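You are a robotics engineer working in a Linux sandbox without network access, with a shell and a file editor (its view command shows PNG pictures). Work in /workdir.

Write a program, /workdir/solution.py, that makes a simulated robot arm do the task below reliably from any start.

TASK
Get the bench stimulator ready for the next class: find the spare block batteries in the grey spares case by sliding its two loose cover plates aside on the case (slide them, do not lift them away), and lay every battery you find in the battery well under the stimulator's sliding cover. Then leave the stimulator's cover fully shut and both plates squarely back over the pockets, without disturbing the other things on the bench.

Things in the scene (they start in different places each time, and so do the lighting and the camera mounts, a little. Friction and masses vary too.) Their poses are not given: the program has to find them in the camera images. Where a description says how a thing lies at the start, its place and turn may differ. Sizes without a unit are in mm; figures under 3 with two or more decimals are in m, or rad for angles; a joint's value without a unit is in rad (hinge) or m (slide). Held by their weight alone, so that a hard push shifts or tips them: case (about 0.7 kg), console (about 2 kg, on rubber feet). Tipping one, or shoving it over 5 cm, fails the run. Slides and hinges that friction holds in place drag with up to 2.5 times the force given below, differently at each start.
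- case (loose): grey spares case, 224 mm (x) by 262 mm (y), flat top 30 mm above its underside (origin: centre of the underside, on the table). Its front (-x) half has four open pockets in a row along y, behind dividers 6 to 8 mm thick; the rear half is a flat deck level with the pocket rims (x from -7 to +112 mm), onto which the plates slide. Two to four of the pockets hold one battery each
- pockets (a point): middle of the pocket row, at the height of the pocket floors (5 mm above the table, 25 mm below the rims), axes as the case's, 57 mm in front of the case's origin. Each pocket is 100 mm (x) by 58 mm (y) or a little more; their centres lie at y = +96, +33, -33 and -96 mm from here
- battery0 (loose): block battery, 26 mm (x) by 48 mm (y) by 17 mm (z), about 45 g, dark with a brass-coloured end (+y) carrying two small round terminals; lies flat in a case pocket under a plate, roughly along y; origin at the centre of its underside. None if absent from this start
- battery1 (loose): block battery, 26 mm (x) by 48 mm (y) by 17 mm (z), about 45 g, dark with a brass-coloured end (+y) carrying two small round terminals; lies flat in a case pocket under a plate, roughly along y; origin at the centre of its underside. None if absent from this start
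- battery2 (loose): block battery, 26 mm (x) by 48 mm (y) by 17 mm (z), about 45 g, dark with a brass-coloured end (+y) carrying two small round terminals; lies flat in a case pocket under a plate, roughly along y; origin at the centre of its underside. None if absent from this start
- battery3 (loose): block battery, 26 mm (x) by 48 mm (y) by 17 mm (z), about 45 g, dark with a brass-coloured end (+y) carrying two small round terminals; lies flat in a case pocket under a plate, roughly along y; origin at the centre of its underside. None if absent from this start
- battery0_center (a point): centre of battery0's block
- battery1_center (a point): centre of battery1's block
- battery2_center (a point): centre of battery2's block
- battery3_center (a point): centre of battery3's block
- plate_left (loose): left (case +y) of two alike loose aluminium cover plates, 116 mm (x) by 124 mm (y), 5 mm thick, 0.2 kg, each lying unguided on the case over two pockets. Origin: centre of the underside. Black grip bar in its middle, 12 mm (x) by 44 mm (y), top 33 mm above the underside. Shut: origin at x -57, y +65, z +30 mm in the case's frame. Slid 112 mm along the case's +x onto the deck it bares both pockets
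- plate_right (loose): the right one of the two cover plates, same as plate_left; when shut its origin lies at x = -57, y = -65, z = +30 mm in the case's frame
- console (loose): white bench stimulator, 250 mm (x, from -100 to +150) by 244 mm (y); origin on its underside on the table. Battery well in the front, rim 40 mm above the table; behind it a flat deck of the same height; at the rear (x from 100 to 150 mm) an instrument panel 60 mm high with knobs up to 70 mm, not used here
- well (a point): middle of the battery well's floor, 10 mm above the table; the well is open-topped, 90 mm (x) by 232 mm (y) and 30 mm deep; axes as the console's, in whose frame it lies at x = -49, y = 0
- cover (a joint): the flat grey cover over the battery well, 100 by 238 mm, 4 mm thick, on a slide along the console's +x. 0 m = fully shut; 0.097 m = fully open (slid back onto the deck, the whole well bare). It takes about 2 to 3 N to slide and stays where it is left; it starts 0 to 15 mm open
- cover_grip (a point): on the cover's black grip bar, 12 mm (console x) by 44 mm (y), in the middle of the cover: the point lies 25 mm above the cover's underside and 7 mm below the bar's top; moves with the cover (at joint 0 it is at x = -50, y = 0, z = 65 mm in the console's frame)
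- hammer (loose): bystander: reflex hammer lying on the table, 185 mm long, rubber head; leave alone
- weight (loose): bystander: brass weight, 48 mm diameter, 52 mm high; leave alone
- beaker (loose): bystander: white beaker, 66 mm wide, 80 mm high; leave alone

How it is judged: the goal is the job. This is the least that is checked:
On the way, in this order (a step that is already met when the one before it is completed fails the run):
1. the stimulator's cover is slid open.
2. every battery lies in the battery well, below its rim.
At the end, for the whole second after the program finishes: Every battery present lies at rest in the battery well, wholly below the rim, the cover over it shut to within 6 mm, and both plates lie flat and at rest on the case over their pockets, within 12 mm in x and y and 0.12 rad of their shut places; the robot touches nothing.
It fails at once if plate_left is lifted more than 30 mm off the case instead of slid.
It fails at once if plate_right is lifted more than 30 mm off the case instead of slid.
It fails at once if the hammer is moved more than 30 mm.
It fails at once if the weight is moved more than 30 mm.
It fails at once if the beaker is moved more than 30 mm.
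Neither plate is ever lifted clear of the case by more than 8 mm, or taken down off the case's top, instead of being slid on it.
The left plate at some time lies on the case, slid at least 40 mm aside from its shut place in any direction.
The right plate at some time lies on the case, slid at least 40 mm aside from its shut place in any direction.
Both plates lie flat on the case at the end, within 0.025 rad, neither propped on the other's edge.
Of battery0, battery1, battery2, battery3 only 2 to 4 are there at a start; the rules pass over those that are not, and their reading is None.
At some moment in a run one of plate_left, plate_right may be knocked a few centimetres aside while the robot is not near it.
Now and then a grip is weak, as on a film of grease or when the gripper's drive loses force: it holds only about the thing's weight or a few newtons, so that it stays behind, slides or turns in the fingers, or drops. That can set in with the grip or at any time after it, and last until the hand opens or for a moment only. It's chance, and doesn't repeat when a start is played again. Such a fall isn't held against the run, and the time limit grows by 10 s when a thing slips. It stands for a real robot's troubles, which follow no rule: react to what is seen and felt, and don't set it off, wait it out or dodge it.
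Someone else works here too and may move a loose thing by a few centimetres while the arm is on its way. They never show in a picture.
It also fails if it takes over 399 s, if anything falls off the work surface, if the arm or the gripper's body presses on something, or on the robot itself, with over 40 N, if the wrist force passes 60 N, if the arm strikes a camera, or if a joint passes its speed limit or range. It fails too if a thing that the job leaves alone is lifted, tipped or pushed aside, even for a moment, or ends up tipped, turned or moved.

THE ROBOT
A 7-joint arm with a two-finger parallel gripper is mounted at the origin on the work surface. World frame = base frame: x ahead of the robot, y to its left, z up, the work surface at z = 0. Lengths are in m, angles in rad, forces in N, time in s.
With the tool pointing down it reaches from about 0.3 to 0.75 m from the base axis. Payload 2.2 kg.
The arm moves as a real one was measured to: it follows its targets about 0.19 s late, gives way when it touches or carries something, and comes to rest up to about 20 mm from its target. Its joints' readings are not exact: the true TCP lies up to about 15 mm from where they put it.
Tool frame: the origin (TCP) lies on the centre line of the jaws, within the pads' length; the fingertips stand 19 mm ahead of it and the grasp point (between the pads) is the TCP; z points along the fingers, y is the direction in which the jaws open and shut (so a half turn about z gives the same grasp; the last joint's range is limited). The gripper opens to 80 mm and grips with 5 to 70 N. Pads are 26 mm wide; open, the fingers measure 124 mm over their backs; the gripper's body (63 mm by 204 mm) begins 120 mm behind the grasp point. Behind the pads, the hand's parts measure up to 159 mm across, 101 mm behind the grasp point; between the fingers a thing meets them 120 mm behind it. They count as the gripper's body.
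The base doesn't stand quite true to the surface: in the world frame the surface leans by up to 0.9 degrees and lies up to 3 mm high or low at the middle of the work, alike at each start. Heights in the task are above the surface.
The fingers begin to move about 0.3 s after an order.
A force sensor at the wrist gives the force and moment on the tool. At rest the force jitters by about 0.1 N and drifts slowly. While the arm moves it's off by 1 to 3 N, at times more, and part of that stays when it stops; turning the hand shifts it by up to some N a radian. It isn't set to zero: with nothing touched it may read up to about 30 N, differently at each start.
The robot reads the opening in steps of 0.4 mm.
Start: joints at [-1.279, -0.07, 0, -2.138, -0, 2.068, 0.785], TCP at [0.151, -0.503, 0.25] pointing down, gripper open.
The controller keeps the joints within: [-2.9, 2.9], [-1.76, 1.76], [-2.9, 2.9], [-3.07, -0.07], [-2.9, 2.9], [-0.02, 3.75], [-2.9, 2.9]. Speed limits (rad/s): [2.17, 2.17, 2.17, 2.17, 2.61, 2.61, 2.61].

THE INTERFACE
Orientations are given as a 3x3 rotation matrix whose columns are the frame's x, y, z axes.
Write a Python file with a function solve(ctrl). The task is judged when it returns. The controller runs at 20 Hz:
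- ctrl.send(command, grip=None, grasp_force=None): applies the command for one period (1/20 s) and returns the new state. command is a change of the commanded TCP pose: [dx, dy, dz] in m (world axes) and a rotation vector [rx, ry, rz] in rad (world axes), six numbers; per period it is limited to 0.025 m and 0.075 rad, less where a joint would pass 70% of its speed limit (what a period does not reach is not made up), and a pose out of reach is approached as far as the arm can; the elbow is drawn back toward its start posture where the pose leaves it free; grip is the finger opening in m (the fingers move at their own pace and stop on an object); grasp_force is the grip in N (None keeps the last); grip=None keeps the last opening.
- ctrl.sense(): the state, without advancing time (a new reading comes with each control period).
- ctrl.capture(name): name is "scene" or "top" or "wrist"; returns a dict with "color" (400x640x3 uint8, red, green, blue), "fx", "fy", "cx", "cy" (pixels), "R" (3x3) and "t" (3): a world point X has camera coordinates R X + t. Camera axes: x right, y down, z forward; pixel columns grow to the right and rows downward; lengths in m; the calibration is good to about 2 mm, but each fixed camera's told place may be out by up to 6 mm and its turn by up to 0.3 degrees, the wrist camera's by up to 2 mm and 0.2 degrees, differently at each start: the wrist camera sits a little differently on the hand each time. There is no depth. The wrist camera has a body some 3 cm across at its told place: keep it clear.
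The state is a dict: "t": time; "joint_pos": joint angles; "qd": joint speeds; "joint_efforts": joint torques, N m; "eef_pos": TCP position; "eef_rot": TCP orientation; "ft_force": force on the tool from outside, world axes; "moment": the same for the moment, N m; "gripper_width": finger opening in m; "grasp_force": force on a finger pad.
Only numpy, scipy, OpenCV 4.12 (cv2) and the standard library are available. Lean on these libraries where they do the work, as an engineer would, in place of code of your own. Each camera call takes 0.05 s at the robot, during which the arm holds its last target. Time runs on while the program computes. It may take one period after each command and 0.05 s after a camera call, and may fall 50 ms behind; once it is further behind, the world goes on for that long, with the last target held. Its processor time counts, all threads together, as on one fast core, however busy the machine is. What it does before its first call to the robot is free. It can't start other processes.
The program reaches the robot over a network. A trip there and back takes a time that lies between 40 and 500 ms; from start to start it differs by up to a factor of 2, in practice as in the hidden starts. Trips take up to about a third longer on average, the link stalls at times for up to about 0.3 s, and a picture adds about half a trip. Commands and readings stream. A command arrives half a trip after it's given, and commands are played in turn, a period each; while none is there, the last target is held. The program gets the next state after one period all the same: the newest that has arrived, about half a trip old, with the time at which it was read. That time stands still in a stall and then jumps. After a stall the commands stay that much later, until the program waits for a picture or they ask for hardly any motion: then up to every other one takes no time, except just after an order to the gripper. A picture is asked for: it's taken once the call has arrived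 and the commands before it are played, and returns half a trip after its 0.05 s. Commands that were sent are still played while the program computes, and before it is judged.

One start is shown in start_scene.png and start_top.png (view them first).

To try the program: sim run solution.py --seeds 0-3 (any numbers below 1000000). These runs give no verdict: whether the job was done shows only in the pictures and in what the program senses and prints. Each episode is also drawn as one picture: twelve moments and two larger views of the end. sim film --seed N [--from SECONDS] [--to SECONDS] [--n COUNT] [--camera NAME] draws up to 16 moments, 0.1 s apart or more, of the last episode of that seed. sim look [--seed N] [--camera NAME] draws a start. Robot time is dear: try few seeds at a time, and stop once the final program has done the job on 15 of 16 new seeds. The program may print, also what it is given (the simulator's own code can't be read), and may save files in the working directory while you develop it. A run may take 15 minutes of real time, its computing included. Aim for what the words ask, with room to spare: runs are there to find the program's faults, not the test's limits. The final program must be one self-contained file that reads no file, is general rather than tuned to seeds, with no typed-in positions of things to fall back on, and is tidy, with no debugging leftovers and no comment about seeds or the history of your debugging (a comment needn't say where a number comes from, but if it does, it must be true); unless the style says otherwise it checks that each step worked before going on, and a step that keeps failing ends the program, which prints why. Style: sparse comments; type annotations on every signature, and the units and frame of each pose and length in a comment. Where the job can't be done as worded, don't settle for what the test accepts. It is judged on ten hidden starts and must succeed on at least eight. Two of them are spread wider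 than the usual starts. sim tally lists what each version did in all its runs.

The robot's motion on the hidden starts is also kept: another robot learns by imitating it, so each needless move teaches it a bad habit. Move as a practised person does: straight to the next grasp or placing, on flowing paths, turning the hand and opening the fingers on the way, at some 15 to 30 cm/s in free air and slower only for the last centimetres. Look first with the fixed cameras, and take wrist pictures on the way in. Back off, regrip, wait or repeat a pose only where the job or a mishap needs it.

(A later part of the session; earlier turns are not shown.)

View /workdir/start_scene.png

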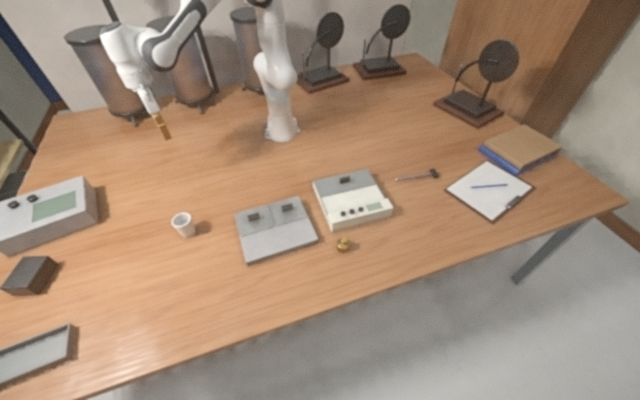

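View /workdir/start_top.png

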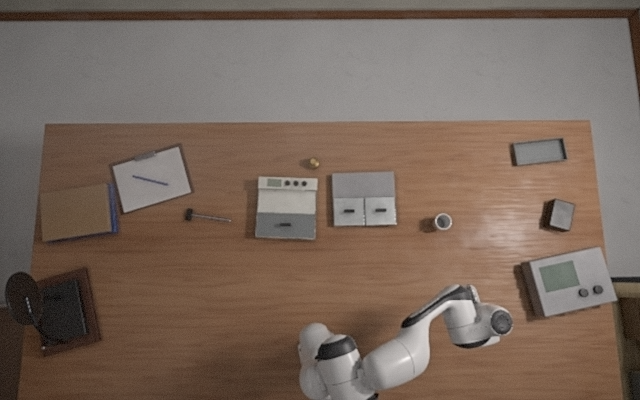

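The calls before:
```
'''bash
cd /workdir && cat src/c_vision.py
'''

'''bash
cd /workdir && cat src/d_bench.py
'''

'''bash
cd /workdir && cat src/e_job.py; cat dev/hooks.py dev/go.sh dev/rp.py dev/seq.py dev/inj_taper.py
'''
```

```text

# ---------------------------------------------------------------- model-based vision

# An edge's cue: grey on wood, a yellow or green tint, dark on light, or any contrast.
GREY, TINT, DARK, ANY = range(4)
FULL_CONTRAST = np.array([0.10, 0.05, 0.30, 0.15])  # step across an edge that is clear, by cue
SIDES = ((0, -1), (0, 1), (1, -1), (1, 1))  # axis and sign of a box's upright faces
FRONT, BACK, RIGHT, LEFT = SIDES


@dataclass(frozen=True)
class Box:
    """An upright box, by its extents (m) in its part's frame."""
    x: tuple[float, float]
    y: tuple[float, float]
    z: tuple[float, float]
    cue: int = ANY
    sides: tuple[tuple[int, int], ...] = SIDES  # those whose edge is looked for
    solid: bool = True

    @property
    def bounds(self) -> Array:
        return np.array([self.x, self.y, self.z]).T


@dataclass(eq=False)
class Part:
    """Boxes that move together."""
    boxes: Sequence[Box]
    place: Array = field(default_factory=partial(np.zeros, 3))  # m, m, rad in its body's frame
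    play: Vector = (0.0, 0.0, 0.0)  # how far a fit may move the place (m, m, rad)
    match: float = 0.0  # share of its visible edges that the last fit found
    sighted: int = -1  # number of the last picture that showed it

    @property
    def pose(self) -> Pose:
        return planar(*self.place)


@dataclass
class Edges:
    """Points (m) on edges, with their outward directions and cues."""
    points: Array
    outward: Array
    cues: Array

    def __getitem__(self, keep: Array) -> "Edges":
        return Edges(self.points[keep], self.outward[keep], self.cues[keep])

    def moved(self, pose: Pose) -> "Edges":
        return Edges(apply(pose, self.points), self.outward @ pose[:3, :3].T, self.cues)


def joined(edges: Sequence[Edges]) -> Edges:
    return Edges(*(np.concatenate(arrays) for arrays in zip(*((e.points, e.outward, e.cues) for e in edges))))


class View:
    """A calibrated picture."""

    def __init__(self, shot: dict[str, Any], correction: Pose | None = None) -> None:
        self.camera = np.linalg.inv(np.vstack([np.c_[shot["R"], shot["t"]], [0, 0, 0, 1]]))  # world
        if correction is not None:
            self.camera = correction @ self.camera
        self.eye = self.camera[:3, 3]  # m, world
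        lens = np.array([[shot["fx"], 0, shot["cx"]], [0, shot["fy"], shot["cy"]], [0, 0, 1]])
        self.matrix = lens @ np.linalg.inv(self.camera)[:3]
        red, green, blue = cv2.split(cv2.GaussianBlur(shot["color"].astype(np.float32), (0, 0), 0.8))
        total = red + green + blue + 15
        self.warmth, self.light = (red - blue) / total, cv2.log(total)
        self.gold = (1.9 * green - 0.65 * red - 1.25 * blue) / total  # near 0 for wood and for grey
        self.channels = [self.warmth, -self.gold, self.light, self.light]  # by cue; higher outside
        self.clear = np.zeros(total.shape, np.uint8)
        self.clear[4:-4, 4:-4] = 1

    def mask(self, corners: Array) -> None:
        """Ignore what the convex hull of `corners` (m, world) covers."""
        cv2.fillConvexPoly(self.clear, cv2.convexHull(self.project(corners).astype(np.int32)), 0)

    def project(self, points: Array) -> Array:
        image = points @ self.matrix[:, :3].T + self.matrix[:, 3]
        return image[..., :2] / image[..., 2:]

    def unproject(self, pixels: Array, body: Pose, height: float) -> Array:
        """Where the pixels' rays meet a height (m) in the frame `body`, as x, y (m) in it."""
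        plane = (self.matrix @ body @ planar(0, 0, 0, height))[:, [0, 1, 3]]
        return cv2.perspectiveTransform(np.asarray(pixels, float)[None], np.linalg.inv(plane))[0]

    def read(self, image: Array, pixels: Array) -> Array:
        return cv2.remap(image, np.ascontiguousarray(pixels, np.float32), None, cv2.INTER_LINEAR)

    def shows(self, points: Array) -> Array:
        return self.read(self.clear, self.project(points)[None])[0] > 0

    def edges(self, pose: Pose, boxes: Sequence[Box], spacing: float) -> Edges:
        """The edges of `boxes` at `pose` (world), in that frame, a point about every `spacing` m."""
        eye = apply(np.linalg.inv(pose), self.eye)
        found = []
        for box in boxes:
            low, high = box.bounds
            for axis, sign in box.sides:
                length = high[1 - axis] - low[1 - axis]
                count = max(int(length / spacing), 4 if length > 0.02 else 2)
                side = np.empty((count, 3))
                side[:, axis] = high[axis] if sign > 0 else low[axis]
                side[:, 1 - axis] = low[1 - axis] + length * (np.arange(count) + 1) / (count + 1)
                facing = sign * (eye[axis] - side[0, axis])
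                # A face in view moves the edge down: all of a dark face, half of a grey one,
                # which takes on the wood's colour toward its foot.
                down = {DARK: 1.0, GREY: 0.5}.get(box.cue, 0.0) if facing > 0 else 0.0
                side[:, 2] = high[2] - down * (high[2] - low[2])
                found.append(Edges(side, np.tile(sign * np.eye(3)[axis], (count, 1)), np.full(count, box.cue)))
        return joined(found)

    def exposed(self, body: Pose, parts: Sequence[Part], points: Array) -> Array:
        """Which of `points` (m, world) lie behind none of the parts on `body` (world)."""
        free = np.ones(len(points), bool)
        for part in parts:
            inverse = np.linalg.inv(body @ part.pose)
            eye = apply(inverse, self.eye)
            rays = apply(inverse, points) - eye + 1e-12
            cores = np.array([box.bounds for box in part.boxes if box.solid]) + [[0.0004], [-0.0004]]
            hits = (cores[:, :, None] - eye) / rays
            free &= (hits.min(1).max(2) >= np.minimum(hits.max(1).min(2), 1.0)).all(0)
        return free

    def normals(self, edges: Edges) -> tuple[Array, Array]:
        """Pixels of world edges, and their outward normals in the picture."""
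        pixels = self.project(edges.points)
        along = self.project(edges.points + edges.outward[:, [1, 0, 2]] * [1e-3, -1e-3, 0]) - pixels
        return pixels, along[:, ::-1] * [1, -1] / np.linalg.norm(along, axis=1, keepdims=True)

    def search(self, pose: Pose, edges: Edges, reach: Vector, cell: float) -> tuple[Array, float]:
        """The planar move (m, m, rad in the frame `pose`) within `reach` that lays `edges` best
        on the picture's, tried every `cell` m, and its score: 1 if all show, below 0 if most are missing."""
        radius = np.linalg.norm(edges.points[:, :2], axis=1).max()
        xs, ys, yaws = (step * np.arange(-round(far / step), round(far / step) + 1)
                        for far, step in zip(reach, (cell, cell, 1.5 * cell / radius)))
        moves = grid(xs, ys)
        matrix = self.matrix @ pose
        moved = (moves @ matrix[:, :3].T).astype(np.float32)
        half = max(1.5, 0.7 * np.linalg.norm(np.subtract(*self.project(apply(pose, [[0, 0, 0], [cell, 0, 0]])))))
        gaps = np.where(self.clear > 0, np.float32(0), np.float32(np.nan))
        sums, counts = np.zeros((2, len(yaws), len(moves)))
        for cue in np.unique(edges.cues):
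            image, chosen = self.channels[cue] + gaps, edges[edges.cues == cue]
            turned = joined([chosen.moved(pose @ planar(0, 0, yaw)) for yaw in yaws])
            du, dv = (half * self.normals(turned)[1]).astype(np.float32).T[..., None]
            base = (turned.points @ self.matrix[:, :3].T + self.matrix[:, 3]).astype(np.float32)
            depth = base[:, 2:] + moved[:, 2]
            u, v = ((base[:, k, None] + moved[:, k]) / depth for k in (0, 1))
            outer, inner = (cv2.remap(image, u + s * du, v + s * dv, cv2.INTER_NEAREST, borderValue=np.nan)
                            for s in (1, -1))
            step = ((outer - inner) / np.float32(FULL_CONTRAST[cue])).reshape(len(yaws), -1, len(moves))
            known = step == step
            sums += np.sum(np.clip(abs(step) if cue == ANY else step, -0.3, 1), 1, where=known)
            counts += known.sum(1)
        scores = (sums - 0.4 * counts) / (0.6 * len(edges.cues))
        travel = np.linalg.norm(moves, axis=1) + radius * abs(yaws[:, None])
        scores -= 0.05 * np.minimum(travel / (3 * cell), 1)  # things mostly stay put
        i, j = np.unravel_index(scores.argmax(), scores.shape)
        return np.r_[moves[j, :2], yaws[i]], float(scores[i, j])

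    def offsets(self, pixels: Array, normal: Array, cues: Array, reach: float) -> tuple[Array, Array]:
        """How far out along each normal the picture's edge lies (px), and how clear it is (0 to 1)."""
        offsets = np.arange(-reach - 1.5, reach + 1.6, 0.5)
        line = pixels[:, None] + offsets[:, None] * normal[:, None]
        along = 1.5 * normal[:, None, ::-1] * [1, -1]
        profile = np.zeros(line.shape[:2])
        for cue, k in product(np.unique(cues), (-1, 0, 1)):
            profile[cues == cue] += self.read(self.channels[cue], (line + k * along)[cues == cue]) / 3
        step = (profile[:, 4:] - profile[:, :-4]) / (0.6 * FULL_CONTRAST[cues, None])
        step = np.where(cues[:, None] == ANY, abs(step), step)
        left, middle, right = step[:, :-2], step[:, 1:-1], step[:, 2:]
        offsets = offsets[3:-3]
        peaks = np.where((middle >= left) & (middle > right), np.clip(middle, 0, None), 0)
        pick = np.arange(len(step)), (np.sqrt(peaks) * np.exp(-0.8 * (offsets / reach) ** 2)).argmax(1)
        bend = np.maximum(2 * middle[pick] - left[pick] - right[pick], 1e-6)
        fine = np.clip(0.25 * (right[pick] - left[pick]) / bend, -0.25, 0.25)
        return offsets[pick[1]] + fine, np.clip(peaks[pick], 0, 1)

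    def fit(self, body: Pose, parts: Sequence[Part], play: Vector, others: Sequence[Part] = ()) -> Pose:
        """Refine a body's pose (world) and its parts' places on the picture's edges.

        `play` is the expected error of the pose: along x, y, z (m) and about them (rad).
        `others` only hide things.
        """
        spread = np.r_[play, np.ravel([part.play for part in parts])]
        total = np.zeros(len(spread))
        visible = []
        for i, part in enumerate(parts):
            part.match = 0.0
            edges = self.edges(body @ part.pose, part.boxes, 0.007)
            points = apply(body @ part.pose, edges.points)
            keep = self.shows(points) & self.exposed(body, [*parts, *others], points)
            if keep.any():
                visible.append((i, part, edges[keep]))
        for reach in (5, 3.5, 2.5, 2.5) if visible else ():
            rows, misses, weights = [], [], []
            for i, part, local in visible:
                pose = body @ part.pose
                edges = local.moved(pose)
                pixels, normal = self.normals(edges)
                miss, clarity = self.offsets(pixels, normal, edges.cues, reach)
                part.match = float(np.mean((clarity > 0.4) & (abs(miss) < 1.6)))
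                depth = edges.points @ self.matrix[2, :3] + self.matrix[2, 3]
                slope = (normal @ self.matrix[:2, :3]
                         - (normal * pixels).sum(1)[:, None] * self.matrix[2, :3]) / depth[:, None]
                row = np.zeros((len(miss), len(spread)))
                row[:, :3], row[:, 3:6] = slope, np.cross(edges.points - body[:3, 3], slope)
                row[:, 6 + 3 * i:8 + 3 * i] = slope @ body[:3, :2]
                row[:, 8 + 3 * i] = np.cross(edges.points - pose[:3, 3], slope) @ body[:3, 2]
                rows.append(row * spread)
                misses.append(miss)
                weights.append(clarity ** 2 / 8)
            rows, misses, weights = np.vstack(rows), np.concatenate(misses), np.concatenate(weights)
            change = np.zeros(len(spread))
            for tolerance in reach * np.array([1.5, 0.8, 0.5]):
                weighted = rows.T * (weights / (1 + ((misses - rows @ change) / tolerance) ** 2) ** 2)
                change = np.linalg.solve(weighted @ rows + np.eye(len(spread)), weighted @ misses - total)
            total += change
            change *= spread
            body = body.copy()
            body[:3, 3] += change[:3]
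            body[:3, :3] = rot(change[3:6]) @ body[:3, :3]
            for part, move in zip(parts, change[6:].reshape(-1, 3)):
                part.place = part.place + move
        return body
```

```text

# ---------------------------------------------------------------- the bench (m, body frames)

TABLE = np.array([[1, 0, 0, 0], [0, 1, -0.0097, 0], [0, 0.0097, 1, 0.0015], [0, 0, 0, 1]])  # world, calibrated


def grip_bar(low: float, high: float) -> list[Box]:
    """A black grip bar between two heights (m): its silhouette and its top face."""
    x, y = (-0.006, 0.006), (-0.022, 0.022)
    return [Box(x, y, (low, high), DARK), Box(x, y, (high, high), solid=False)]


POCKET_X, POCKET_YS, POCKET_FLOOR = -0.057, (0.096, 0.033, -0.033, -0.096), 0.005
CASE = [Box((-0.112, 0.112), (-0.131, 0.131), (0, 0.03), GREY, solid=False),
        Box((-0.112, 0.112), (-0.131, 0.131), (0, POCKET_FLOOR), sides=()),
        *(Box(x, (-0.131, 0.131), (0, 0.03), sides=()) for x in ((-0.112, -0.107), (-0.007, 0.112))),
        *(Box((-0.107, -0.007), y, (0, 0.03), sides=())
          for y in ((-0.131, -0.125), (-0.067, -0.062), (-0.004, 0.004), (0.062, 0.067), (0.125, 0.131)))]
PLATE = [Box((-0.058, 0.058), (-0.062, 0.062), (0.03, 0.035)), *grip_bar(0.035, 0.063)]
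PLATE_SHUT_X, PLATE_OPEN_X, PLATE_YS = -0.057, 0.053, (0.065, -0.065)

WELL = Box((-0.094, -0.004), (-0.116, 0.116), (0.01, 0.04))
SLOTS = tuple((-0.049, y) for y in (0.084, 0.028, -0.028, -0.084))
CONSOLE = [Box((-0.1, 0.1), (-0.122, 0.122), (0, 0.04), GREY, (FRONT,), solid=False),
           Box((-0.1, 0.1), (-0.1228, 0.1228), (0, 0.045), GREY, (LEFT, RIGHT), solid=False),
           Box((0.1, 0.15), (-0.122, 0.122), (0, 0.06), GREY, (BACK, LEFT, RIGHT)),
           Box((0.1095, 0.1437), (0.025, 0.085), (0.0605, 0.0605), TINT, solid=False),  # display
           *(Box(x, y, (0, top), sides=()) for x, y, top in (
               ((-0.1, 0.1), (-0.122, 0.122), 0.01), ((-0.1, -0.094), (-0.122, 0.122), 0.04),
               ((-0.004, 0.1), (-0.122, 0.122), 0.04), ((-0.1, 0.1), (-0.122, -0.116), 0.04),
               ((-0.1, 0.1), (0.116, 0.122), 0.04)))]
COVER = [Box((-0.05, 0.05), (-0.119, 0.119), (0.04, 0.044), sides=(BACK,)), *grip_bar(0.044, 0.072)]
COVER_SHUT_X, COVER_OPEN_X = -0.05, 0.047

FLAT, ON_SIDE, ON_END = (0.026, 0.048, 0.017), (0.017, 0.048, 0.026), (0.026, 0.017, 0.048)
BAND = (0.012, 0.02)  # the brass end, along a battery; the terminals stand beyond it
LEVELS = (0, POCKET_FLOOR, WELL.z[0], 0.03, 0.035, 0.04, 0.044, 0.06)  # what a battery can lie on
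SAME_SPOT = 0.016


def battery_part(size: Vector, level: float, place: Vector) -> Part:
    """A battery of `size` (m) resting at height `level` (m), at `place` in its body's frame."""
    x, y, top = size[0] / 2, size[1] / 2, level + size[2]
    band, sides = ((-y, y), SIDES) if size == ON_END else (BAND, (FRONT, BACK, RIGHT))
    return Part([Box((-x, x), (-y, y), (level, top), ANY, sides), Box((-x, x), band, (top, top), TINT, sides, False)],
                np.array(place, float), (0.004, 0.004, 0.1))


def battery_size(battery: Part) -> tuple[float, float, float]:
    low, high = battery.boxes[0].bounds
    return min((FLAT, ON_SIDE, ON_END), key=lambda size: np.abs(high - low - size).sum())


def moved(place: Array, move: Array) -> Array:
    """A place after a move (m, m, rad) in its own frame."""
    return np.r_[apply(planar(*place), [*move[:2], 0])[:2], place[2] + move[2]]


def footprint(box: Box, margin: float) -> Array:
    """Points (m, the box's frame) over the box's base, widened by `margin` (m)."""
    return grid(*(np.linspace(low - margin, high + margin, 2 + int((high - low + 2 * margin) / 0.004))
                  for low, high in (box.x, box.y)))


def covers(box: Box, points: Array) -> Array:
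    return ((points[:, 0] > box.x[0]) & (points[:, 0] < box.x[1])
            & (points[:, 1] > box.y[0]) & (points[:, 1] < box.y[1]))


@dataclass(eq=False)
class Body:
    """The case or the console, with what lies on it or beside it."""
    name: str
    shell: Part
    lids: list[Part]
    pose: Pose = field(default_factory=partial(np.eye, 4))  # world
    batteries: list[Part] = field(default_factory=list)

    @property
    def fixtures(self) -> list[Part]:
        return [self.shell, *self.lids]

    def where(self, part: Part) -> Array:
        """The point on the table (m, world) under a part's origin."""
        return (self.pose @ part.pose)[:3, 3]

    def edges(self, view: View, parts: Sequence[Part], spacing: float) -> Edges:
        """The parts' edges that nothing on the body hides (m, body frame)."""
        edges = joined([view.edges(self.pose @ part.pose, part.boxes, spacing).moved(part.pose)
                        for part in parts])
        return edges[view.exposed(self.pose, self.fixtures, apply(self.pose, edges.points))]

    def shown(self, view: View, points: Array) -> float:
        """The share of `points` (m, body frame) that can be seen."""
        points = apply(self.pose, points)
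        return float(np.mean(view.shows(points) & view.exposed(self.pose, self.fixtures, points)))


class Bench:
    """What is known of the things on the bench."""

    def __init__(self) -> None:
        self.plates = [Part(PLATE, np.array([PLATE_SHUT_X, y, 0]), (0.005, 0.005, 0.08)) for y in PLATE_YS]
        self.cover = Part(COVER, np.array([COVER_SHUT_X + 0.007, 0, 0]), (0.005, 0, 0))
        self.case = Body("case", Part(CASE), self.plates)
        self.console = Body("console", Part(CONSOLE), [self.cover])
        self.bodies = (self.case, self.console)
        self.pictures = 0
        self.lost_plates: set[Part] = set()
        self.unseen_pockets = set(POCKET_YS)
        self.count = 0  # batteries found in the pockets

    def survey(self, view: View) -> bool:
        """Find the case and the console anywhere in front of the robot, in a fixed camera's view."""
        for body in self.bodies:
            body.pose = TABLE @ planar(0.58, 0, 0)
            for reach, cell in (((0.27, 0.55, 0.6), 0.012), ((0.016, 0.016, 0.12), 0.004)):
                edges = body.edges(view, body.fixtures, 5 * cell)
                move, score = view.search(body.pose, edges[edges.cues != ANY], reach, cell)
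                body.pose = body.pose @ planar(*move)
            if score < 0.35:
                return False
            fitted = view.fit(body.pose, [body.shell], (0.01, 0.01, 0, 0, 0, 0.05), body.lids)
            body.pose = TABLE @ planar(*fitted[:2, 3], heading(fitted))
        return bool(np.linalg.norm(self.case.pose[:2, 3] - self.console.pose[:2, 3]) > 0.2)

    def check_cover(self, view: View) -> None:
        """Note it if a fixed camera shows the cover plainly ajar."""
        console, place = self.console, self.cover.place
        edges = console.edges(view, [console.shell], 0.02)
        move, score = view.search(console.pose, edges, (0.04, 0.04, 0.12), 0.004)
        pose = view.fit(console.pose @ planar(*move), [console.shell], (0.005, 0.005, 0, 0, 0, 0.03), console.lids)
        move, bar_score = view.search(pose @ self.cover.pose, view.edges(pose @ self.cover.pose, COVER[:2], 0.02),
                                      (0.04, 0, 0), 0.002)
        if min(score, bar_score) > 0.5 and move[0] > 0.007:
            self.cover.place = place + move

    def update(self, view: View, body: Body) -> None:
        """Take in a wrist picture of `body` and its surroundings."""
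        self.pictures += 1
        tracked = self.track(view, body)
        brass = (view.gold > np.median(view.gold[::4, ::4]) + 0.04) & (view.warmth > 0.08) & (view.clear > 0)
        self.find_batteries(view, brass.astype(np.uint8))
        if tracked and body is self.case and self.unseen_pockets:
            for y in list(self.unseen_pockets):
                ends = grid(POCKET_X + np.linspace(-0.02, 0.02, 9), y + np.linspace(0.009, 0.021, 5), [0.022])
                empty = (body.shown(view, ends) > 0.85
                         and not view.read(brass.astype(np.uint8), view.project(apply(body.pose, ends))[None]).any())
                if empty or any(abs(battery.place[1] - y) < 0.02 for battery in body.batteries):
                    self.unseen_pockets.remove(y)
            self.count = len(body.batteries)

    def track(self, view: View, body: Body) -> bool:
        """Find the body and its lids, starting from where they were."""
        pose = body.pose
        for reach in (0.05, 0.08):
            body.pose, places = pose, [lid.place for lid in body.lids]
            if not self.find_shell(view, body, reach):
                continue
            for lid in body.lids:
                (self.find_cover if lid is self.cover else self.find_plate)(view, lid)
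            # A plate that lay elsewhere may have passed for the case's edge, which needs a second go.
            if all(np.abs(lid.place - place)[:2].max() < 0.008 for lid, place in zip(body.lids, places)):
                break
        if body.shell.sighted != self.pictures:
            body.pose = pose
        return body.shell.sighted == self.pictures

    def find_shell(self, view: View, body: Body, reach: float) -> bool:
        edges = body.edges(view, [body.shell], 0.012)
        if np.mean(view.shows(apply(body.pose, edges.points))) < 0.12:
            return False
        pose = body.pose @ planar(*view.search(body.pose, edges, (reach, reach, 0.22), 0.005)[0])
        pose = pose @ planar(*view.search(pose, edges, (0.005, 0.005, 0.04), 0.0017)[0])
        play = (0.005, 0.005, 0.002, 0.002, 0.002, 0.03)
        if body.shell.sighted >= 0:
            play = (0.005, 0.005, 0.0003, 0.0005, 0.0005, 0.02)
            shift = apply(pose, edges.points) - apply(body.pose, edges.points)
            if np.linalg.norm(shift[view.shows(apply(pose, edges.points))], axis=1).mean() < 0.006:
                pose, play = body.pose, (0.001, 0.001, 0.0003, 0.0005, 0.0005, 0.002)  # it has stayed put
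        pose = view.fit(pose, [body.shell], play, body.lids)
        if body.shell.match < 0.4:
            return False
        body.pose, body.shell.sighted = pose, self.pictures
        return True

    def find_cover(self, view: View, cover: Part) -> None:
        """Go by the bar: the cover's long edges are too easily taken for shadows."""
        middle = planar((COVER_SHUT_X + COVER_OPEN_X) / 2, 0, 0)
        edges = view.edges(self.console.pose @ cover.pose, COVER[1:], 0.01)
        move, score = view.search(self.console.pose @ middle, edges, (0.052, 0, 0), 0.002)
        if score > 0.2:
            cover.place = move + [middle[0, 3], 0, 0]
            view.fit(self.console.pose, [cover], np.zeros(6))
            cover.sighted = self.pictures

    def find_plate(self, view: View, plate: Part) -> None:
        """Confirm a plate's place, or else look for it all over its half of the case."""
        case = self.case.pose

        def edges_at(place: Array) -> tuple[Edges, float]:
            edges = view.edges(case @ planar(*place), PLATE, 0.015)
            return edges, float(np.mean(view.shows(apply(case @ planar(*place), edges.points))))

        edges, share = edges_at(plate.place)
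        if share < 0.12:
            return
        half = np.array([0, 1.1 * PLATE_YS[self.plates.index(plate)], 0])
        for start, reach, cell in ((plate.place, (0.006, 0.006, 0.06), 0.002), (half, (0.13, 0.068, 0.55), 0.004)):
            trial = Part(PLATE, moved(start, view.search(case @ planar(*start), edges, reach, cell)[0]), plate.play)
            view.fit(case, [trial], np.zeros(6))
            share = edges_at(trial.place)[1]
            if trial.match > 0.72 and (start is plate.place or share > 0.2):
                if share > 0.5 or start is half:
                    plate.place, plate.match = trial.place, trial.match
                if share > 0.5:
                    plate.sighted = self.pictures
                self.lost_plates.discard(plate)
                return
        self.lost_plates.add(plate)

    def heights(self, body: Body, points: Array, without: Sequence[Part] = ()) -> Array:
        """Height (m) of whatever stands at each point (m, frame of `body`)."""
        world, heights = apply(body.pose, points), np.zeros(len(points))
        for other in self.bodies:
            for part in (*other.fixtures, *other.batteries):
                if part not in without:
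                    local = apply(np.linalg.inv(other.pose @ part.pose), world)
                    for box in part.boxes:
                        if box.solid:
                            heights = np.maximum(heights, box.z[1] * covers(box, local))
        return heights

    def find_batteries(self, view: View, brass: Array) -> None:
        """Recognise batteries by their brass ends, and forget those that are not where they were."""
        count, labels, stats, _ = cv2.connectedComponentsWithStats(brass)
        cut_off = set(labels[cv2.erode(view.clear, np.ones((3, 3), np.uint8)) == 0])
        found = []
        for label in range(1, count):
            if 50 <= stats[label, cv2.CC_STAT_AREA] <= 1500 and label not in cut_off:
                pixels = np.argwhere(labels == label)[:, ::-1]
                body = min(self.bodies, key=lambda b: np.abs(view.unproject(pixels[:1], b.pose, 0.03)).max())
                if battery := self.recognise(view, body, pixels):
                    found.append((self.expects(body, battery), body, battery))
        for body in self.bodies:
            for old in list(body.batteries):
                band = old.boxes[1]
                if (any(np.linalg.norm(other.where(new) - body.where(old)) < SAME_SPOT for _, other, new in found)
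                        or body.shown(view, apply(old.pose, footprint(band, 0.003) + [0, 0, band.z[1]])) == 1):
                    body.batteries.remove(old)
        for expected, body, battery in sorted(found, key=lambda it: not it[0]):
            box = battery.boxes[0]
            missing = sum(len(b.batteries) for b in self.bodies) < self.count
            under = self.heights(body, apply(battery.pose, footprint(box, -0.005)), body.fixtures).max()
            if under > box.z[0] + 0.01 and not expected:  # it lies on another battery
                if not missing:
                    continue
                battery = battery_part(battery_size(battery), under, battery.place)
            if expected or missing or box.z[0] in (POCKET_FLOOR, WELL.z[0]):
                battery.sighted = self.pictures
                body.batteries.append(battery)

    def expects(self, body: Body, battery: Part) -> bool:
        return any(np.linalg.norm(other.where(old) - body.where(battery)) < SAME_SPOT
                   for other in self.bodies for old in other.batteries)

    def recognise(self, view: View, body: Body, pixels: Array) -> Part | None:
        """The battery, if any, whose brass end these pixels show."""
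        _, axes = np.linalg.eigh(np.cov(view.unproject(pixels, body.pose, 0.03).T))
        across = float(np.arctan(axes[1, 1] / (axes[0, 1] + 1e-9)))
        best, best_score = None, 0.35
        for size, spread in ((FLAT, 0.25), (ON_SIDE, 0.5), (ON_END, 0.25)):
            for yaw in (across, across + np.pi):
                battery = self.rest(view, body, pixels, size, yaw)
                if battery is None:
                    continue
                pose = body.pose @ battery.pose
                edges = view.edges(pose, battery.boxes, 0.005)
                move, score = view.search(pose, edges, (0.003, 0.006, spread), 0.0015)
                battery.place = moved(battery.place, move)
                score += 0.2 * self.expects(body, battery) + 0.08 * (yaw == across)
                if score > best_score:
                    best, best_score = battery, score
            if best_score > 0.65:
                break
        if best:
            view.fit(body.pose, [best], np.zeros(6))
        return best

    def rest(self, view: View, body: Body, pixels: Array, size: Vector, yaw: float) -> Part | None:
        """A battery with its brass end on the pixels' line of sight, as low as it can lie."""
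        batteries = [battery for b in self.bodies for battery in b.batteries]
        for level in LEVELS:
            battery = battery_part(size, level, (0, 0, yaw))
            band = battery.boxes[1].bounds.mean(0)
            battery.place[:2] = view.unproject(pixels, body.pose, band[2]).mean(0) - apply(battery.pose, band)[:2]
            under = self.heights(body, apply(battery.pose, footprint(battery.boxes[0], -0.006)), batteries)
            if abs(under.max() - level) < 0.002:
                return battery
        return None

    def in_well(self, battery: Part) -> bool:
        box = battery.boxes[0]
        return (battery in self.console.batteries and box.z[1] < WELL.z[1]
                and bool(covers(WELL, apply(battery.pose, footprint(box, -0.004))).all()))

    def lowest_tips(self, body: Body, hand: Pose, opening: float, without: Sequence[Part] = ()) -> float:
        """How low (m) the tapered fingers can go at `hand` (body frame; the jaws open along its x)."""
        depth = np.arange(0, 0.03, 0.002)
        points = grid(np.r_[opening / 2 + depth, -opening / 2 - depth], np.linspace(-0.016, 0.016, 9))
        rise = np.clip(abs(points[:, 0]) - opening / 2 - 0.005, 0, None) / 0.53
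        return float(np.max(self.heights(body, apply(hand, points), without) - rise))

    def plan_grasp(self, body: Body, battery: Part) -> tuple[Pose, float] | None:
        """The hand's pose at the fingertips (body frame) and its opening (m)."""
        box = battery.boxes[0]
        low, high = box.bounds
        if self.heights(body, apply(battery.pose, footprint(box, -0.003)), [battery]).max() > high[2]:
            return None
        for axis, gap, along, side in product((0, 1), (0.0095, 0.006, 0.004), (0, 0.007, -0.007), (0, 1, -1)):
            span = high[axis] - low[axis]
            hand = battery.pose @ planar(0, 0, axis * np.pi / 2) @ planar(side * (gap - 0.004), along, 0)
            tips = max(self.lowest_tips(body, hand, span + 2 * gap, [battery]), low[2] - 0.008) + 0.003
            if tips < high[2] - 0.009:
                return hand @ planar(0, 0, 0, tips), span + 2 * gap
        return None

    def free_slot(self, size: Vector, opening: float) -> Array | None:
        """A free spot (x, y in m, console frame) in the well for a thing of `size` (m) in the hand."""
        box = Box((-size[0] / 2, size[0] / 2), (-size[1] / 2, size[1] / 2), (0, 0))
        nudges = ((0, 0), (0, -0.002), (0, 0.002), (0, -0.004), (0, 0.004), (-0.005, 0), (-0.005, -0.004))
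        in_row = [np.add(slot, nudge) for slot in SLOTS for nudge in nudges]
        anywhere = product(SLOTS[0][0] + np.array([0, 0.006, -0.006]), np.arange(0.088, -0.089, -0.004))
        for x, y in (*in_row, *anywhere):
            hand = planar(x, y, 0)
            if (self.heights(self.console, apply(hand, footprint(box, 0.0039))).max() <= WELL.z[0]
                    and self.lowest_tips(self.console, hand, opening) <= WELL.z[0] + 0.003):
                return np.array([x, y])
        return None

    def route(self, plate: Part, goal: Array) -> list[Array] | None:
        """Places (case frame) by which the plate gets to `goal` without pushing the other one."""
        other = self.plates[1 - self.plates.index(plate)]
        obstacle = apply(other.pose, footprint(PLATE[0], -0.002))
        for corner in ([], [np.r_[plate.place[0], goal[1:]]], [np.r_[goal[0], plate.place[1:]]]):
            stops = [plate.place, *corner, goal]
            places = np.vstack([np.linspace(a, b, 7)[1:] for a, b in zip(stops, stops[1:])])
            if not any(covers(PLATE[0], apply(np.linalg.inv(planar(*p)), obstacle)).any() for p in places):
                return stops[1:]
        return None
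```

```text

# ---------------------------------------------------------------- the job

# The wrist camera's nominal pose in the tool frame (m).
WRIST_CAMERA = np.array([[0, -0.9751, -0.2219, 0.0654], [1, 0, 0, -0.0113],
                         [0, -0.2219, 0.9751, -0.1653], [0, 0, 0, 1]])
# Hull of a finger with a margin: tool x, distance out from the pad, tool z (m).
FINGER = np.array([[0.016, -0.002, 0.021], [-0.015, -0.002, 0.021], [0.016, 0.004, 0.021],
                   [-0.015, -0.002, -0.1], [0.019, 0.034, -0.055], [0.018, 0.04, -0.1]])
CLEAR, LOOK, OVERVIEW, SEARCH = 0.115, 0.165, 0.19, 0.25  # TCP heights, m above the table
OPENING, WIDE = 0.045, 0.07  # m
GRIP_FORCE = 20.0
BAR_WIDTH, BAR_GRIP = 0.012, 0.02  # m: a grip bar's thickness, and how far the tips reach down it
SWEEP = ((0, -0.04), (0, -0.19), (0, 0.11), (0, 0.26), (0.08, 0.05), (0.08, -0.11), (0, -0.34))  # m, world
MAX_TRIES, TIME_LIMIT = 7, 380.0


@dataclass
class Step:
    """Something to do, and where to look from first."""
    name: str
    body: Body
    viewpoint: Vector  # TCP, m, body frame
    needs: Sequence[Part] = ()  # must be in the latest picture
    action: Callable[[], None] | None = None
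    opening: float = OPENING  # m, on the way to the viewpoint


class Job:
    def __init__(self, ctrl: Any) -> None:
        self.ctrl, self.arm, self.bench = ctrl, Arm(ctrl), Bench()
        self.fresh = False  # nothing was moved since the latest picture
        self.last_held = np.zeros(3)  # where a battery was last had (m, world)
        self.sweeps = 0  # looks spent on a lost battery

    def run(self) -> None:
        self.survey()
        tries: Counter[str] = Counter()
        blind_looks = 0
        while step := self.next_step():
            if self.arm.state["t"] > TIME_LIMIT:
                raise Failure(f"out of time before: {step.name}")
            if step.action and self.ready_for(step):
                tries[step.name] += 1
                if tries[step.name] > MAX_TRIES:
                    raise Failure(f"this keeps failing: {step.name}")
                blind_looks, self.fresh = 0, False
                step.action()
            elif blind_looks < 14:
                self.visit(step, blind_looks)
                blind_looks += 1
                if blind_looks % 4 == 0:  # a battery that cannot be seen again is not there
                    step.body.batteries = [battery for battery in step.body.batteries
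                                           if battery not in step.needs or battery.sighted == self.bench.pictures]
            else:
                raise Failure(f"cannot see well enough to {step.name}")

    def survey(self) -> None:
        if not any(self.bench.survey(View(self.ctrl.capture(name))) for name in ("top", "scene", "top")):
            raise Failure("the fixed cameras do not show both the case and the console")

    def ready_for(self, step: Step) -> bool:
        away = np.linalg.norm((apply(step.body.pose, step.viewpoint) - self.arm.position)[:2])
        return self.fresh and away < 0.14 and all(part.sighted == self.bench.pictures for part in step.needs)

    # ------------------------------------------------------------ deciding

    def next_step(self) -> Step | None:
        bench = self.bench
        loose = [(body, part) for body in bench.bodies for part in body.batteries if not bench.in_well(part)]
        stowed = [part for part in bench.console.batteries if bench.in_well(part)]
        cover_x = bench.cover.place[0]
        for plate, y in zip(bench.plates, PLATE_YS):
            if plate in bench.lost_plates:
                return Step("find a plate", bench.case, (0, y - 0.03, SEARCH), opening=WIDE)
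        if bench.unseen_pockets or loose or len(stowed) < bench.count:
            if cover_x < COVER_OPEN_X - 0.012:
                return self.cover_step("open", COVER_OPEN_X, (cover_x, 0, OVERVIEW), [])
            if bench.unseen_pockets:
                return self.plate_step("open") or self.pocket_step()
            return self.battery_step(loose) if loose else self.search_step()
        if cover_x > COVER_SHUT_X + 0.003:
            unchecked = [part for part in stowed if part.sighted < 0]
            viewpoint = (cover_x, 0, LOOK)
            if unchecked:
                viewpoint = (SLOTS[0][0] + 0.015, min(0, *(p.place[1] for p in unchecked)) - 0.01, LOOK)
            return self.cover_step("shut", COVER_SHUT_X, viewpoint, unchecked)
        if step := self.plate_step("shut"):
            return step
        step = Step("check the plates", bench.case, (PLATE_SHUT_X, 0, OVERVIEW), bench.plates, opening=WIDE)
        if not self.ready_for(step):
            return step
        bench.check_cover(View(self.ctrl.capture("top")))
        return self.next_step() if bench.cover.place[0] > cover_x else None

    def cover_step(self, verb: str, x: float, viewpoint: Vector, also: Sequence[Part]) -> Step:
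        bench = self.bench
        return Step(f"{verb} the cover", bench.console, viewpoint, [bench.cover, *also], partial(self.slide_cover, x))

    def plate_step(self, verb: str) -> Step | None:
        """Slide the nearest plate that is out of place and has a free way."""
        bench, case = self.bench, self.bench.case
        tolerance = (0.012, 0.012, 0.12) if verb == "open" else (0.006, 0.006, 0.05)
        options = []
        for plate, y, side in zip(bench.plates, PLATE_YS, ("left", "right")):
            goal = np.array([PLATE_OPEN_X if verb == "open" else PLATE_SHUT_X, y, 0])
            while not np.allclose(within_reach(at := apply(case.pose, [*goal[:2], 0.063])), at) and goal[0] > 0.03:
                goal[0] -= 0.002
            if (abs(plate.place - goal) > tolerance).any():
                route = bench.route(plate, goal)
                away = np.linalg.norm(case.where(plate) - self.arm.position)
                height = LOOK if case.shell.sighted >= 0 else OVERVIEW
                options.append((route is None, away, Step(
                    f"{verb} the {side} plate", case, (*plate.place[:2], height), [plate],
                    partial(self.slide_plate, plate, route or [goal]))))
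        return min(options, key=lambda option: option[:2])[2] if options else None

    def pocket_step(self) -> Step:
        case, unseen = self.bench.case, self.bench.unseen_pockets
        y = np.clip(apply(np.linalg.inv(case.pose), self.arm.position)[1], max(unseen) - 0.08, min(unseen) + 0.125)
        return Step("look into the pockets", case, (POCKET_X, y, OVERVIEW), opening=WIDE)

    def battery_step(self, loose: Sequence[tuple[Body, Part]]) -> Step:
        bench = self.bench
        loose = sorted(loose, key=lambda it: np.linalg.norm(it[0].where(it[1]) - self.arm.position))
        for body, battery in loose:
            if grasp := bench.plan_grasp(body, battery):
                return Step(f"stow battery {bench.count - len(loose) + 1}", body, (*battery.place[:2], LOOK),
                            [battery], partial(self.stow, body, battery, *grasp))
            if body is bench.case and (step := self.plate_step("open")):
                return step
        body, battery = loose[0]
        return Step("find a grasp on a battery", body, (*battery.place[:2], LOOK))

    def search_step(self) -> Step:
        """Look for a lost battery, first where it was last had."""
        if self.sweeps >= len(SWEEP):
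            raise Failure("a battery is lost")
        spot = self.last_held + [*SWEEP[self.sweeps], 0]
        self.sweeps += 1
        body = min(self.bench.bodies, key=lambda b: np.linalg.norm(b.pose[:3, 3] - spot))
        return Step("find a lost battery", body, (*apply(np.linalg.inv(body.pose), spot)[:2], SEARCH), opening=0.08)

    # ------------------------------------------------------------ moving and looking

    def flight(self, body: Body, viewpoint: Vector, opening: float | None) -> list[Waypoint]:
        """Up out of the way and over to `viewpoint` (m, body frame)."""
        arm = self.arm
        start, goal, yaw = arm.position, apply(body.pose, viewpoint), heading(body.pose)
        path = []
        if start[2] < CLEAR:
            start = np.r_[start[:2], CLEAR]
            path.append(Waypoint(start, arm.yaw, BRISK))
        line = np.linspace(start, goal, 11)
        radii = np.hypot(line[:, 0], line[:, 1])
        if 0 < (i := radii.argmin()) < 10 and radii[i] < INNER_RADIUS - 0.02:
            share = INNER_RADIUS / radii[i]
            path.append(Waypoint(line[i] * [share, share, 1], arm.yaw + (yaw - arm.yaw) * i / 10, FAST, opening))
        return [*path, Waypoint(goal, yaw, FAST, opening)]

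    def look(self, body: Body, held: Vector | None = None) -> None:
        """Take a wrist picture; `held` is the size (m, across and along the jaws) of a thing in the hand."""
        shot = self.ctrl.capture("wrist")
        self.arm.state = self.ctrl.sense()
        view = View(shot, self.arm.correction)
        tool = view.camera @ np.linalg.inv(WRIST_CAMERA)
        for side in (1, -1):
            view.mask(apply(tool, (FINGER + [0, self.arm.width / 2, 0]) * [1, side, 1]))
        if held is not None:
            x, y = held[1] / 2 + 0.006, held[0] / 2 + 0.002
            view.mask(apply(tool, grid((-x, x), (-y, y), (0, 0.024))))
        self.bench.update(view, body)
        self.fresh = True

    def visit(self, step: Step, earlier_looks: int) -> None:
        """Fly to the step's viewpoint and look; from further back if looks keep not sufficing."""
        viewpoint, opening = np.array(step.viewpoint, float), step.opening
        if earlier_looks >= 2:
            viewpoint += (0, -0.03 * (earlier_looks % 3), 0.02 * (earlier_looks % 4))
            opening = 0.08
        self.arm.follow(self.flight(step.body, viewpoint, opening))
        self.look(step.body)

    def descend(self, target: Array, yaw: float, opening: float | None = None) -> None:
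        """Come down on `target` (TCP, m, world), upright for the last centimetres."""
        above = np.r_[target[:2], min(self.arm.position[2], max(target[2] + 0.06, 0.11))]
        self.arm.follow([Waypoint(above, yaw, FAST, opening), Waypoint(target + [0, 0, 0.02], yaw, BRISK),
                         Waypoint(target, yaw, SLOW)])

    def grasp(self, hand: Pose, opening: float, widths: tuple[float, float]) -> bool:
        """Grip with the fingertips at `hand` (world; jaws along its x), expecting a width (m) in a range."""
        arm, target = self.arm, apply(hand, [0, 0, TIP])
        easiest = np.arctan2(target[1], target[0]) - 0.3  # keeps the last joint off its limits
        self.descend(target, easiest + (heading(hand) - easiest + np.pi / 2) % np.pi - np.pi / 2, opening)
        if widths[0] < arm.close(GRIP_FORCE) < widths[1] and arm.tcp[2] < target[2] + 0.009:
            return True
        self.release(opening)
        return False

    def release(self, opening: float, back: Vector = (0, 0, 0)) -> None:
        """Open the fingers, easing off by `back` (m, world) until they have let go."""
        arm = self.arm
        arm.follow([Waypoint(arm.position + back, arm.yaw, SLOW, opening)], blend=0.1)
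        arm.wait(0.35 - np.linalg.norm(back) / SLOW)

    # ------------------------------------------------------------ actions

    def grasp_bar(self, body: Body, lid: Part) -> Array | None:
        """Grip a lid's bar; returns the TCP (m) in the lid's frame."""
        pose = body.pose @ lid.pose
        if not self.grasp(pose @ planar(0, 0, 0, lid.boxes[1].z[1] - BAR_GRIP), OPENING, (0.008, 0.016)):
            return None
        return apply(np.linalg.inv(pose), self.arm.tcp) * [0, 1, 1]

    def slide_cover(self, x: float) -> None:
        """Slide the cover against its stop at `x` (m, console frame)."""
        arm, console, cover = self.arm, self.bench.console, self.bench.cover
        hold = self.grasp_bar(console, cover)
        if hold is None:
            return
        direction = np.sign(x - cover.place[0])

        def short() -> float:
            """How far (m) the cover still is from the stop, counting fingers that gave way."""
            ahead = apply(np.linalg.inv(console.pose), arm.tcp)[0]
            return direction * (x - ahead) + max(0.0, arm.width - BAR_WIDTH) / 2

        # The arm gives way to the slide's drag, so it aims beyond the stop.
        for beyond in (0.016, 0.023):
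            arm.follow([Waypoint(apply(console.pose, hold + [x + direction * beyond, 0, 0]), arm.yaw, SLIDING)])
            if arm.wait(1.0, lambda: short() < (0.008 if direction > 0 else 0.002)):
                cover.place[0] = x
                break
        else:
            cover.place[0] = x - direction * short()
        self.release(OPENING, console.pose[:3, 0] * direction * (0.006 - beyond))

    def slide_plate(self, plate: Part, route: Sequence[Array]) -> None:
        """Slide a plate through the places of `route` (case frame), bearing lightly down on it."""
        arm, case = self.arm, self.bench.case
        hold = self.grasp_bar(case, plate)
        if hold is None:
            return
        hold[2] -= 0.003
        arm.follow([Waypoint(apply(case.pose @ planar(*place), hold), heading(case.pose) + place[2], SLIDING)
                    for place in route])
        arm.wait(0.1)
        plate.place = route[-1].copy()
        self.release(OPENING)

    def stow(self, body: Body, battery: Part, hand: Pose, opening: float) -> None:
        """Pick up a battery with the fingertips at `hand` (body frame) and lay it in the well."""
        arm, bench, console = self.arm, self.bench, self.bench.console
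        if not self.grasp(body.pose @ hand, opening, (0.013, 0.055)):
            return
        body.batteries.remove(battery)
        self.sweeps = 0
        box, gripped = battery.boxes[0], arm.width
        upright = planar(*arm.tcp[:2], arm.yaw, arm.tcp[2])
        in_hand = np.linalg.inv(upright) @ body.pose @ battery.pose
        hold = -apply(in_hand, [0, 0, box.z[0]]) * [0, 1, 1]  # TCP from the battery's base
        size = battery_size(battery)
        extent = abs(in_hand[:2, :2]).round() @ size[:2]
        letting_go = gripped + 0.014

        def dropped() -> bool:
            if arm.width > gripped - 0.003:
                self.last_held = arm.tcp
            return arm.width < 0.012

        for _ in range(3):
            slot = bench.free_slot(extent, letting_go)
            if slot is None:
                raise Failure("no room left in the well")
            if not arm.follow(self.flight(console, (*slot, LOOK), None), dropped):
                return
            self.look(console, extent)
            self.fresh = False
            slot = bench.free_slot(extent, letting_go)
            if dropped():
                return
            if slot is None or console.shell.sighted != bench.pictures:
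                continue
            self.descend(apply(console.pose, np.r_[slot, WELL.z[0]] + hold), heading(console.pose))
            if arm.wait(1.5, lambda: arm.tcp[2] < arm.position[2] + 0.014):  # past the rim and the others
                if not dropped():
                    self.release(letting_go)
                    console.batteries.append(battery_part(size, WELL.z[0], (*slot, heading(in_hand))))
                return
        raise Failure("cannot get a battery down into the well")


def solve(ctrl: Any) -> None:
    try:
        Job(ctrl).run()
    except Failure as failure:
        print(f"Stopped: {failure}")
    else:
        print("Done: the batteries are in the well, the cover and both plates are shut.")

# ======== development logging
import pickle, os, copy, time
np.set_printoptions(precision=1,suppress=True,linewidth=220)
LOG={'steps':[],'looks':[],'marks':[]}; J=[None]
def snap(b): return dict(poses=[x.pose.copy() for x in b.bodies],lids=[(l.place.copy(),l.sighted) for x in b.bodies for l in x.lids],shell=[x.shell.sighted for x in b.bodies],
    bats=[[(p.boxes[0].bounds,p.place.copy(),p.sighted) for p in x.batteries] for x in b.bodies],pictures=b.pictures,unseen=set(b.unseen_pockets),count=b.count)
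def _wrap(cls,name):
    def deco(f):
        o=getattr(cls,name); setattr(cls,name,lambda self,*a,**k:f(o,self,*a,**k))
    return deco
@_wrap(Arm,'step')
def _(o,s,*a,**k):
    o(s,*a,**k); LOG['steps'].append((s.position,s.yaw,s.state,s.joints,s.drag))
class Spy:
    def __init__(s,c): s.c=c; s.send=c.send; s.sense=c.sense
    def capture(s,n): s.last=s.c.capture(n); LOG.setdefault(n,[]).append(s.last) if n!='wrist' else 0; return s.last
def mm(a): return np.round(np.asarray(a)*1e3,1)
@_wrap(Job,'look')
def _(o,s,body,holding=None):
    pre=snap(s.bench); o(s,body,holding); b=s.bench
    LOG['looks'].append(dict(shot=s.ctrl.last,state=s.arm.state,body=body.name,holding=holding,pre=pre,post=snap(b),i=len(LOG['steps'])))
    f=lambda p:f"{mm(p.place)}{p.match:.2f}"+('' if p.sighted==b.pictures else '?')
    print(f"  {s.arm.state['t']:.1f} look{len(LOG['looks'])-1} {body.name} {mm(body.pose[:3,3])}{mm(rotvec(body.pose[:3,:3]))}{body.shell.match:.2f}{'' if body.shell.sighted==b.pictures else '?'}",*map(f,body.lids),'|',*[f(p)+'@%d-%d'%tuple(mm(p.boxes[0].z)) for p in body.batteries],'LOST' if b.lost_plates else '')
def _mark(n):
    def g(o,s,*a,**k):
        r=o(s,*a,**k); A=J[0].arm; LOG['marks'].append((n,len(LOG['steps'])))
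        print(f"{A.state['t']:.1f} {n} err{mm(A.tcp-A.position)} w{A.width*1e3:.1f} F{A.state['ft_force']}",r if isinstance(r,bool) else ''); return r
    return g
_wrap(Job,'grasp')(_mark('grasp')); _wrap(Job,'release')(_mark('release'))
_solve=solve
@_wrap(Job,'run')
def _(o,s): J[0]=s; o(s)
def solve(ctrl):
    try: _solve(Spy(ctrl))
    finally:
        n=f'/workdir/data/run_{os.getpid()}_{int(time.time())}.pkl'; pickle.dump(LOG,open(n,'wb')); print('LOG',n)
cd /workdir; bash dev/build.sh || exit 1
P=dev/logged.py; if [ -n "$2" ]; then cat dev/logged.py $2 > dev/injected.py; P=dev/injected.py; fi
sim run $P --seeds $1 > /tmp/o.txt; python3 - "$3" <<'F'
import re,os,sys
t=open('/tmp/o.txt').read()
for blk in re.split(r'(?=^seed \d+: )',t,flags=re.M):
    m=re.match(r'seed (\d+):.*?LOG (\S+)',blk,re.S)
    if m: os.rename(m[2],f'/workdir/data/r{m[1]}{sys.argv[1]}.pkl')
F
cat /tmp/o.txt >> /workdir/dev/history.txt; cat /tmp/o.txt
import pickle,sys,time
exec(open('/workdir/solution.py').read())
np.set_printoptions(precision=1,suppress=True,linewidth=220)
def mm(a): return np.round(np.asarray(a)*1e3,1)
def restore(s):
    b=Bench()
    for x,p,sh,bs in zip(b.bodies,s['poses'],s['shell'],s['bats']):
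        x.pose=p.copy(); x.shell.sighted=sh
        for bd,pl,si in bs:
            size=min((FLAT,ON_SIDE,ON_END),key=lambda z:np.abs(bd[1]-bd[0]-z).sum()); q=battery_part(size,bd[0,2],pl); q.sighted=si; x.batteries.append(q)
    for l,(p,si) in zip([l for x in b.bodies for l in x.lids],s['lids']): l.place=p.copy(); l.sighted=si
    b.pictures=s['pictures']; b.unseen_pockets=set(s['unseen']); b.count=s['count']; return b
class Fake:
    def __init__(s,L): s.L=L
    def sense(s): return s.L['state']
    def capture(s,n): return s.L['shot']
def replay(L,bench=None):
    j=Job(Fake(L)); j.bench=b=bench or restore(L['pre']); body=b.case if L['body']=='case' else b.console
    got=[]; u=b.update
    b.update=lambda v,*a:(got.append(v),u(v,*a))
    t=time.process_time(); j.look(body,{True:(.026,.048),False:None}[L['holding']] if isinstance(L['holding'],bool) else L['holding']); del b.update
    return got[0],b,body,time.process_time()-t
def line(b,body):
    f=lambda p:f"{mm(p.place)}{p.match:.2f}"+('' if p.sighted==b.pictures else '?')
    return ' '.join([f"{body.name} {mm(body.pose[:3,3])}{mm(rotvec(body.pose[:3,:3]))}{body.shell.match:.2f}{'' if body.shell.sighted==b.pictures else '?'}",*map(f,body.lids),'|',*[f(p)+'@%d-%d'%tuple(mm(p.boxes[0].z)) for x in b.bodies for p in x.batteries if x is body or p.sighted==b.pictures]])
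def draw(L,v,b,S=1.5,text=''):
    im=cv2.resize(L['shot']['color'],None,fx=S,fy=S,interpolation=cv2.INTER_CUBIC)
    m=cv2.resize(v.clear,None,fx=S,fy=S)==0; im[m]=im[m]*.7
    for body in b.bodies:
      for p in body.fixtures+body.batteries:
        P=apply(body.pose@p.pose,v.edges(body.pose@p.pose,p.boxes,.004).points); k=v.shows(P)&v.exposed(body.pose,body.fixtures,P)
        col=(0,255,0) if p is body.shell else (0,200,255) if p in body.lids else (255,0,255)
        for u in v.project(P[k]): cv2.circle(im,tuple(np.round((u+.5)*S-.5).astype(int)),1,col if p.sighted==b.pictures else (255,0,0),-1)
    cv2.putText(im,text,(5,25),0,.8,(255,255,0),2); return im
def sheet(ims,n=2,name='pics/w.png'):
    ims=ims+[ims[0]*0]*(-len(ims)%n); cv2.imwrite(name,np.vstack([np.hstack(ims[i:i+n]) for i in range(0,len(ims),n)])[...,::-1])
if __name__=='__main__':
    ims=[]
    for a in sys.argv[1:]:
        f,_,ix=a.partition(':'); looks=pickle.load(open(f'data/r{f}.pkl','rb'))['looks']
        for i in (map(int,ix.split(',')) if ix else range(len(looks))):
            v,b,body,dt=replay(looks[i]); print(f,i,'%.2f'%dt,line(b,body)); ims.append((looks[i],v,b,f'{f}:{i}'))
    S,n=(1.5,2) if len(ims)<=6 else (1,3)
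    sheet([draw(*x[:3],S,x[3]) for x in ims[:15]],n)
exec(open('/workdir/dev/rp.py').read().split("\nif __name__")[0])
# replays with body poses and lid places carried from look to look
only=os.environ.get('ONLY','') if (os:=__import__('os')) else ''; ims=[]
for a in sys.argv[1:]:
    f,_,ix=a.partition(':'); ix=[int(i) for i in ix.split(',') if i]
    looks=pickle.load(open(f'data/r{f}.pkl','rb'))['looks']; prev=None
    for i,L in enumerate(looks):
        b=restore(L['pre'])
        if prev:
            for x,o in zip(b.bodies,prev.bodies):
                if o.shell.sighted>=0: x.pose=o.pose
            for k,(l,o) in enumerate(zip(b.plates+[b.cover],prev.plates+[prev.cover])):
                if np.allclose(L['pre']['lids'][k][0],looks[i-1]['post']['lids'][k][0]): l.place=o.place
        for x in b.bodies:
            if x.shell.sighted<0: x.pose=TABLE@planar(*x.pose[:2,3],heading(x.pose))
        v,b,body,dt=replay(L,b); prev=b
        if i in ix: ims.append(draw(L,v,b,1,f'{f}:{i}'))
        if only in ('',body.name): print(f,i,'%.2f'%dt,line(b,body).split('|')[0] if only else line(b,body),'LOST' if b.lost_plates else '')
if ims: sheet(ims,3)
@_wrap(Job,'slide_cover')
def _(o,s,x):
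    o(s,x); a=s.arm; c=s.bench.console; y=heading(c.pose)
    for w in (.079,.068,.056):
        a.follow([Waypoint(np.r_[a.position[:2],.1],y,FAST),Waypoint(apply(c.pose,[-.049,0,.1]),y,FAST,w),Waypoint(apply(c.pose,[-.049,0,.068]),y,SLOW)]); a.wait(.6); F=a.state['ft_force'][2]; n=len(LOG['steps'])
        a.follow([Waypoint(apply(c.pose,[-.049,0,.024]),y,.03)],lambda:a.state['ft_force'][2]-F>5); a.wait(.5)
        print(w,a.width,[(mm(apply(np.linalg.inv(c.pose),kinematics(t[2]['joint_pos']+JOINT_ZERO)[0][:3,3]))[[0,2]]+[49,-59],round(t[2]['ft_force'][2]-F,1).item()) for t in LOG['steps'][n+12::4]])
    raise Failure('probe')
```

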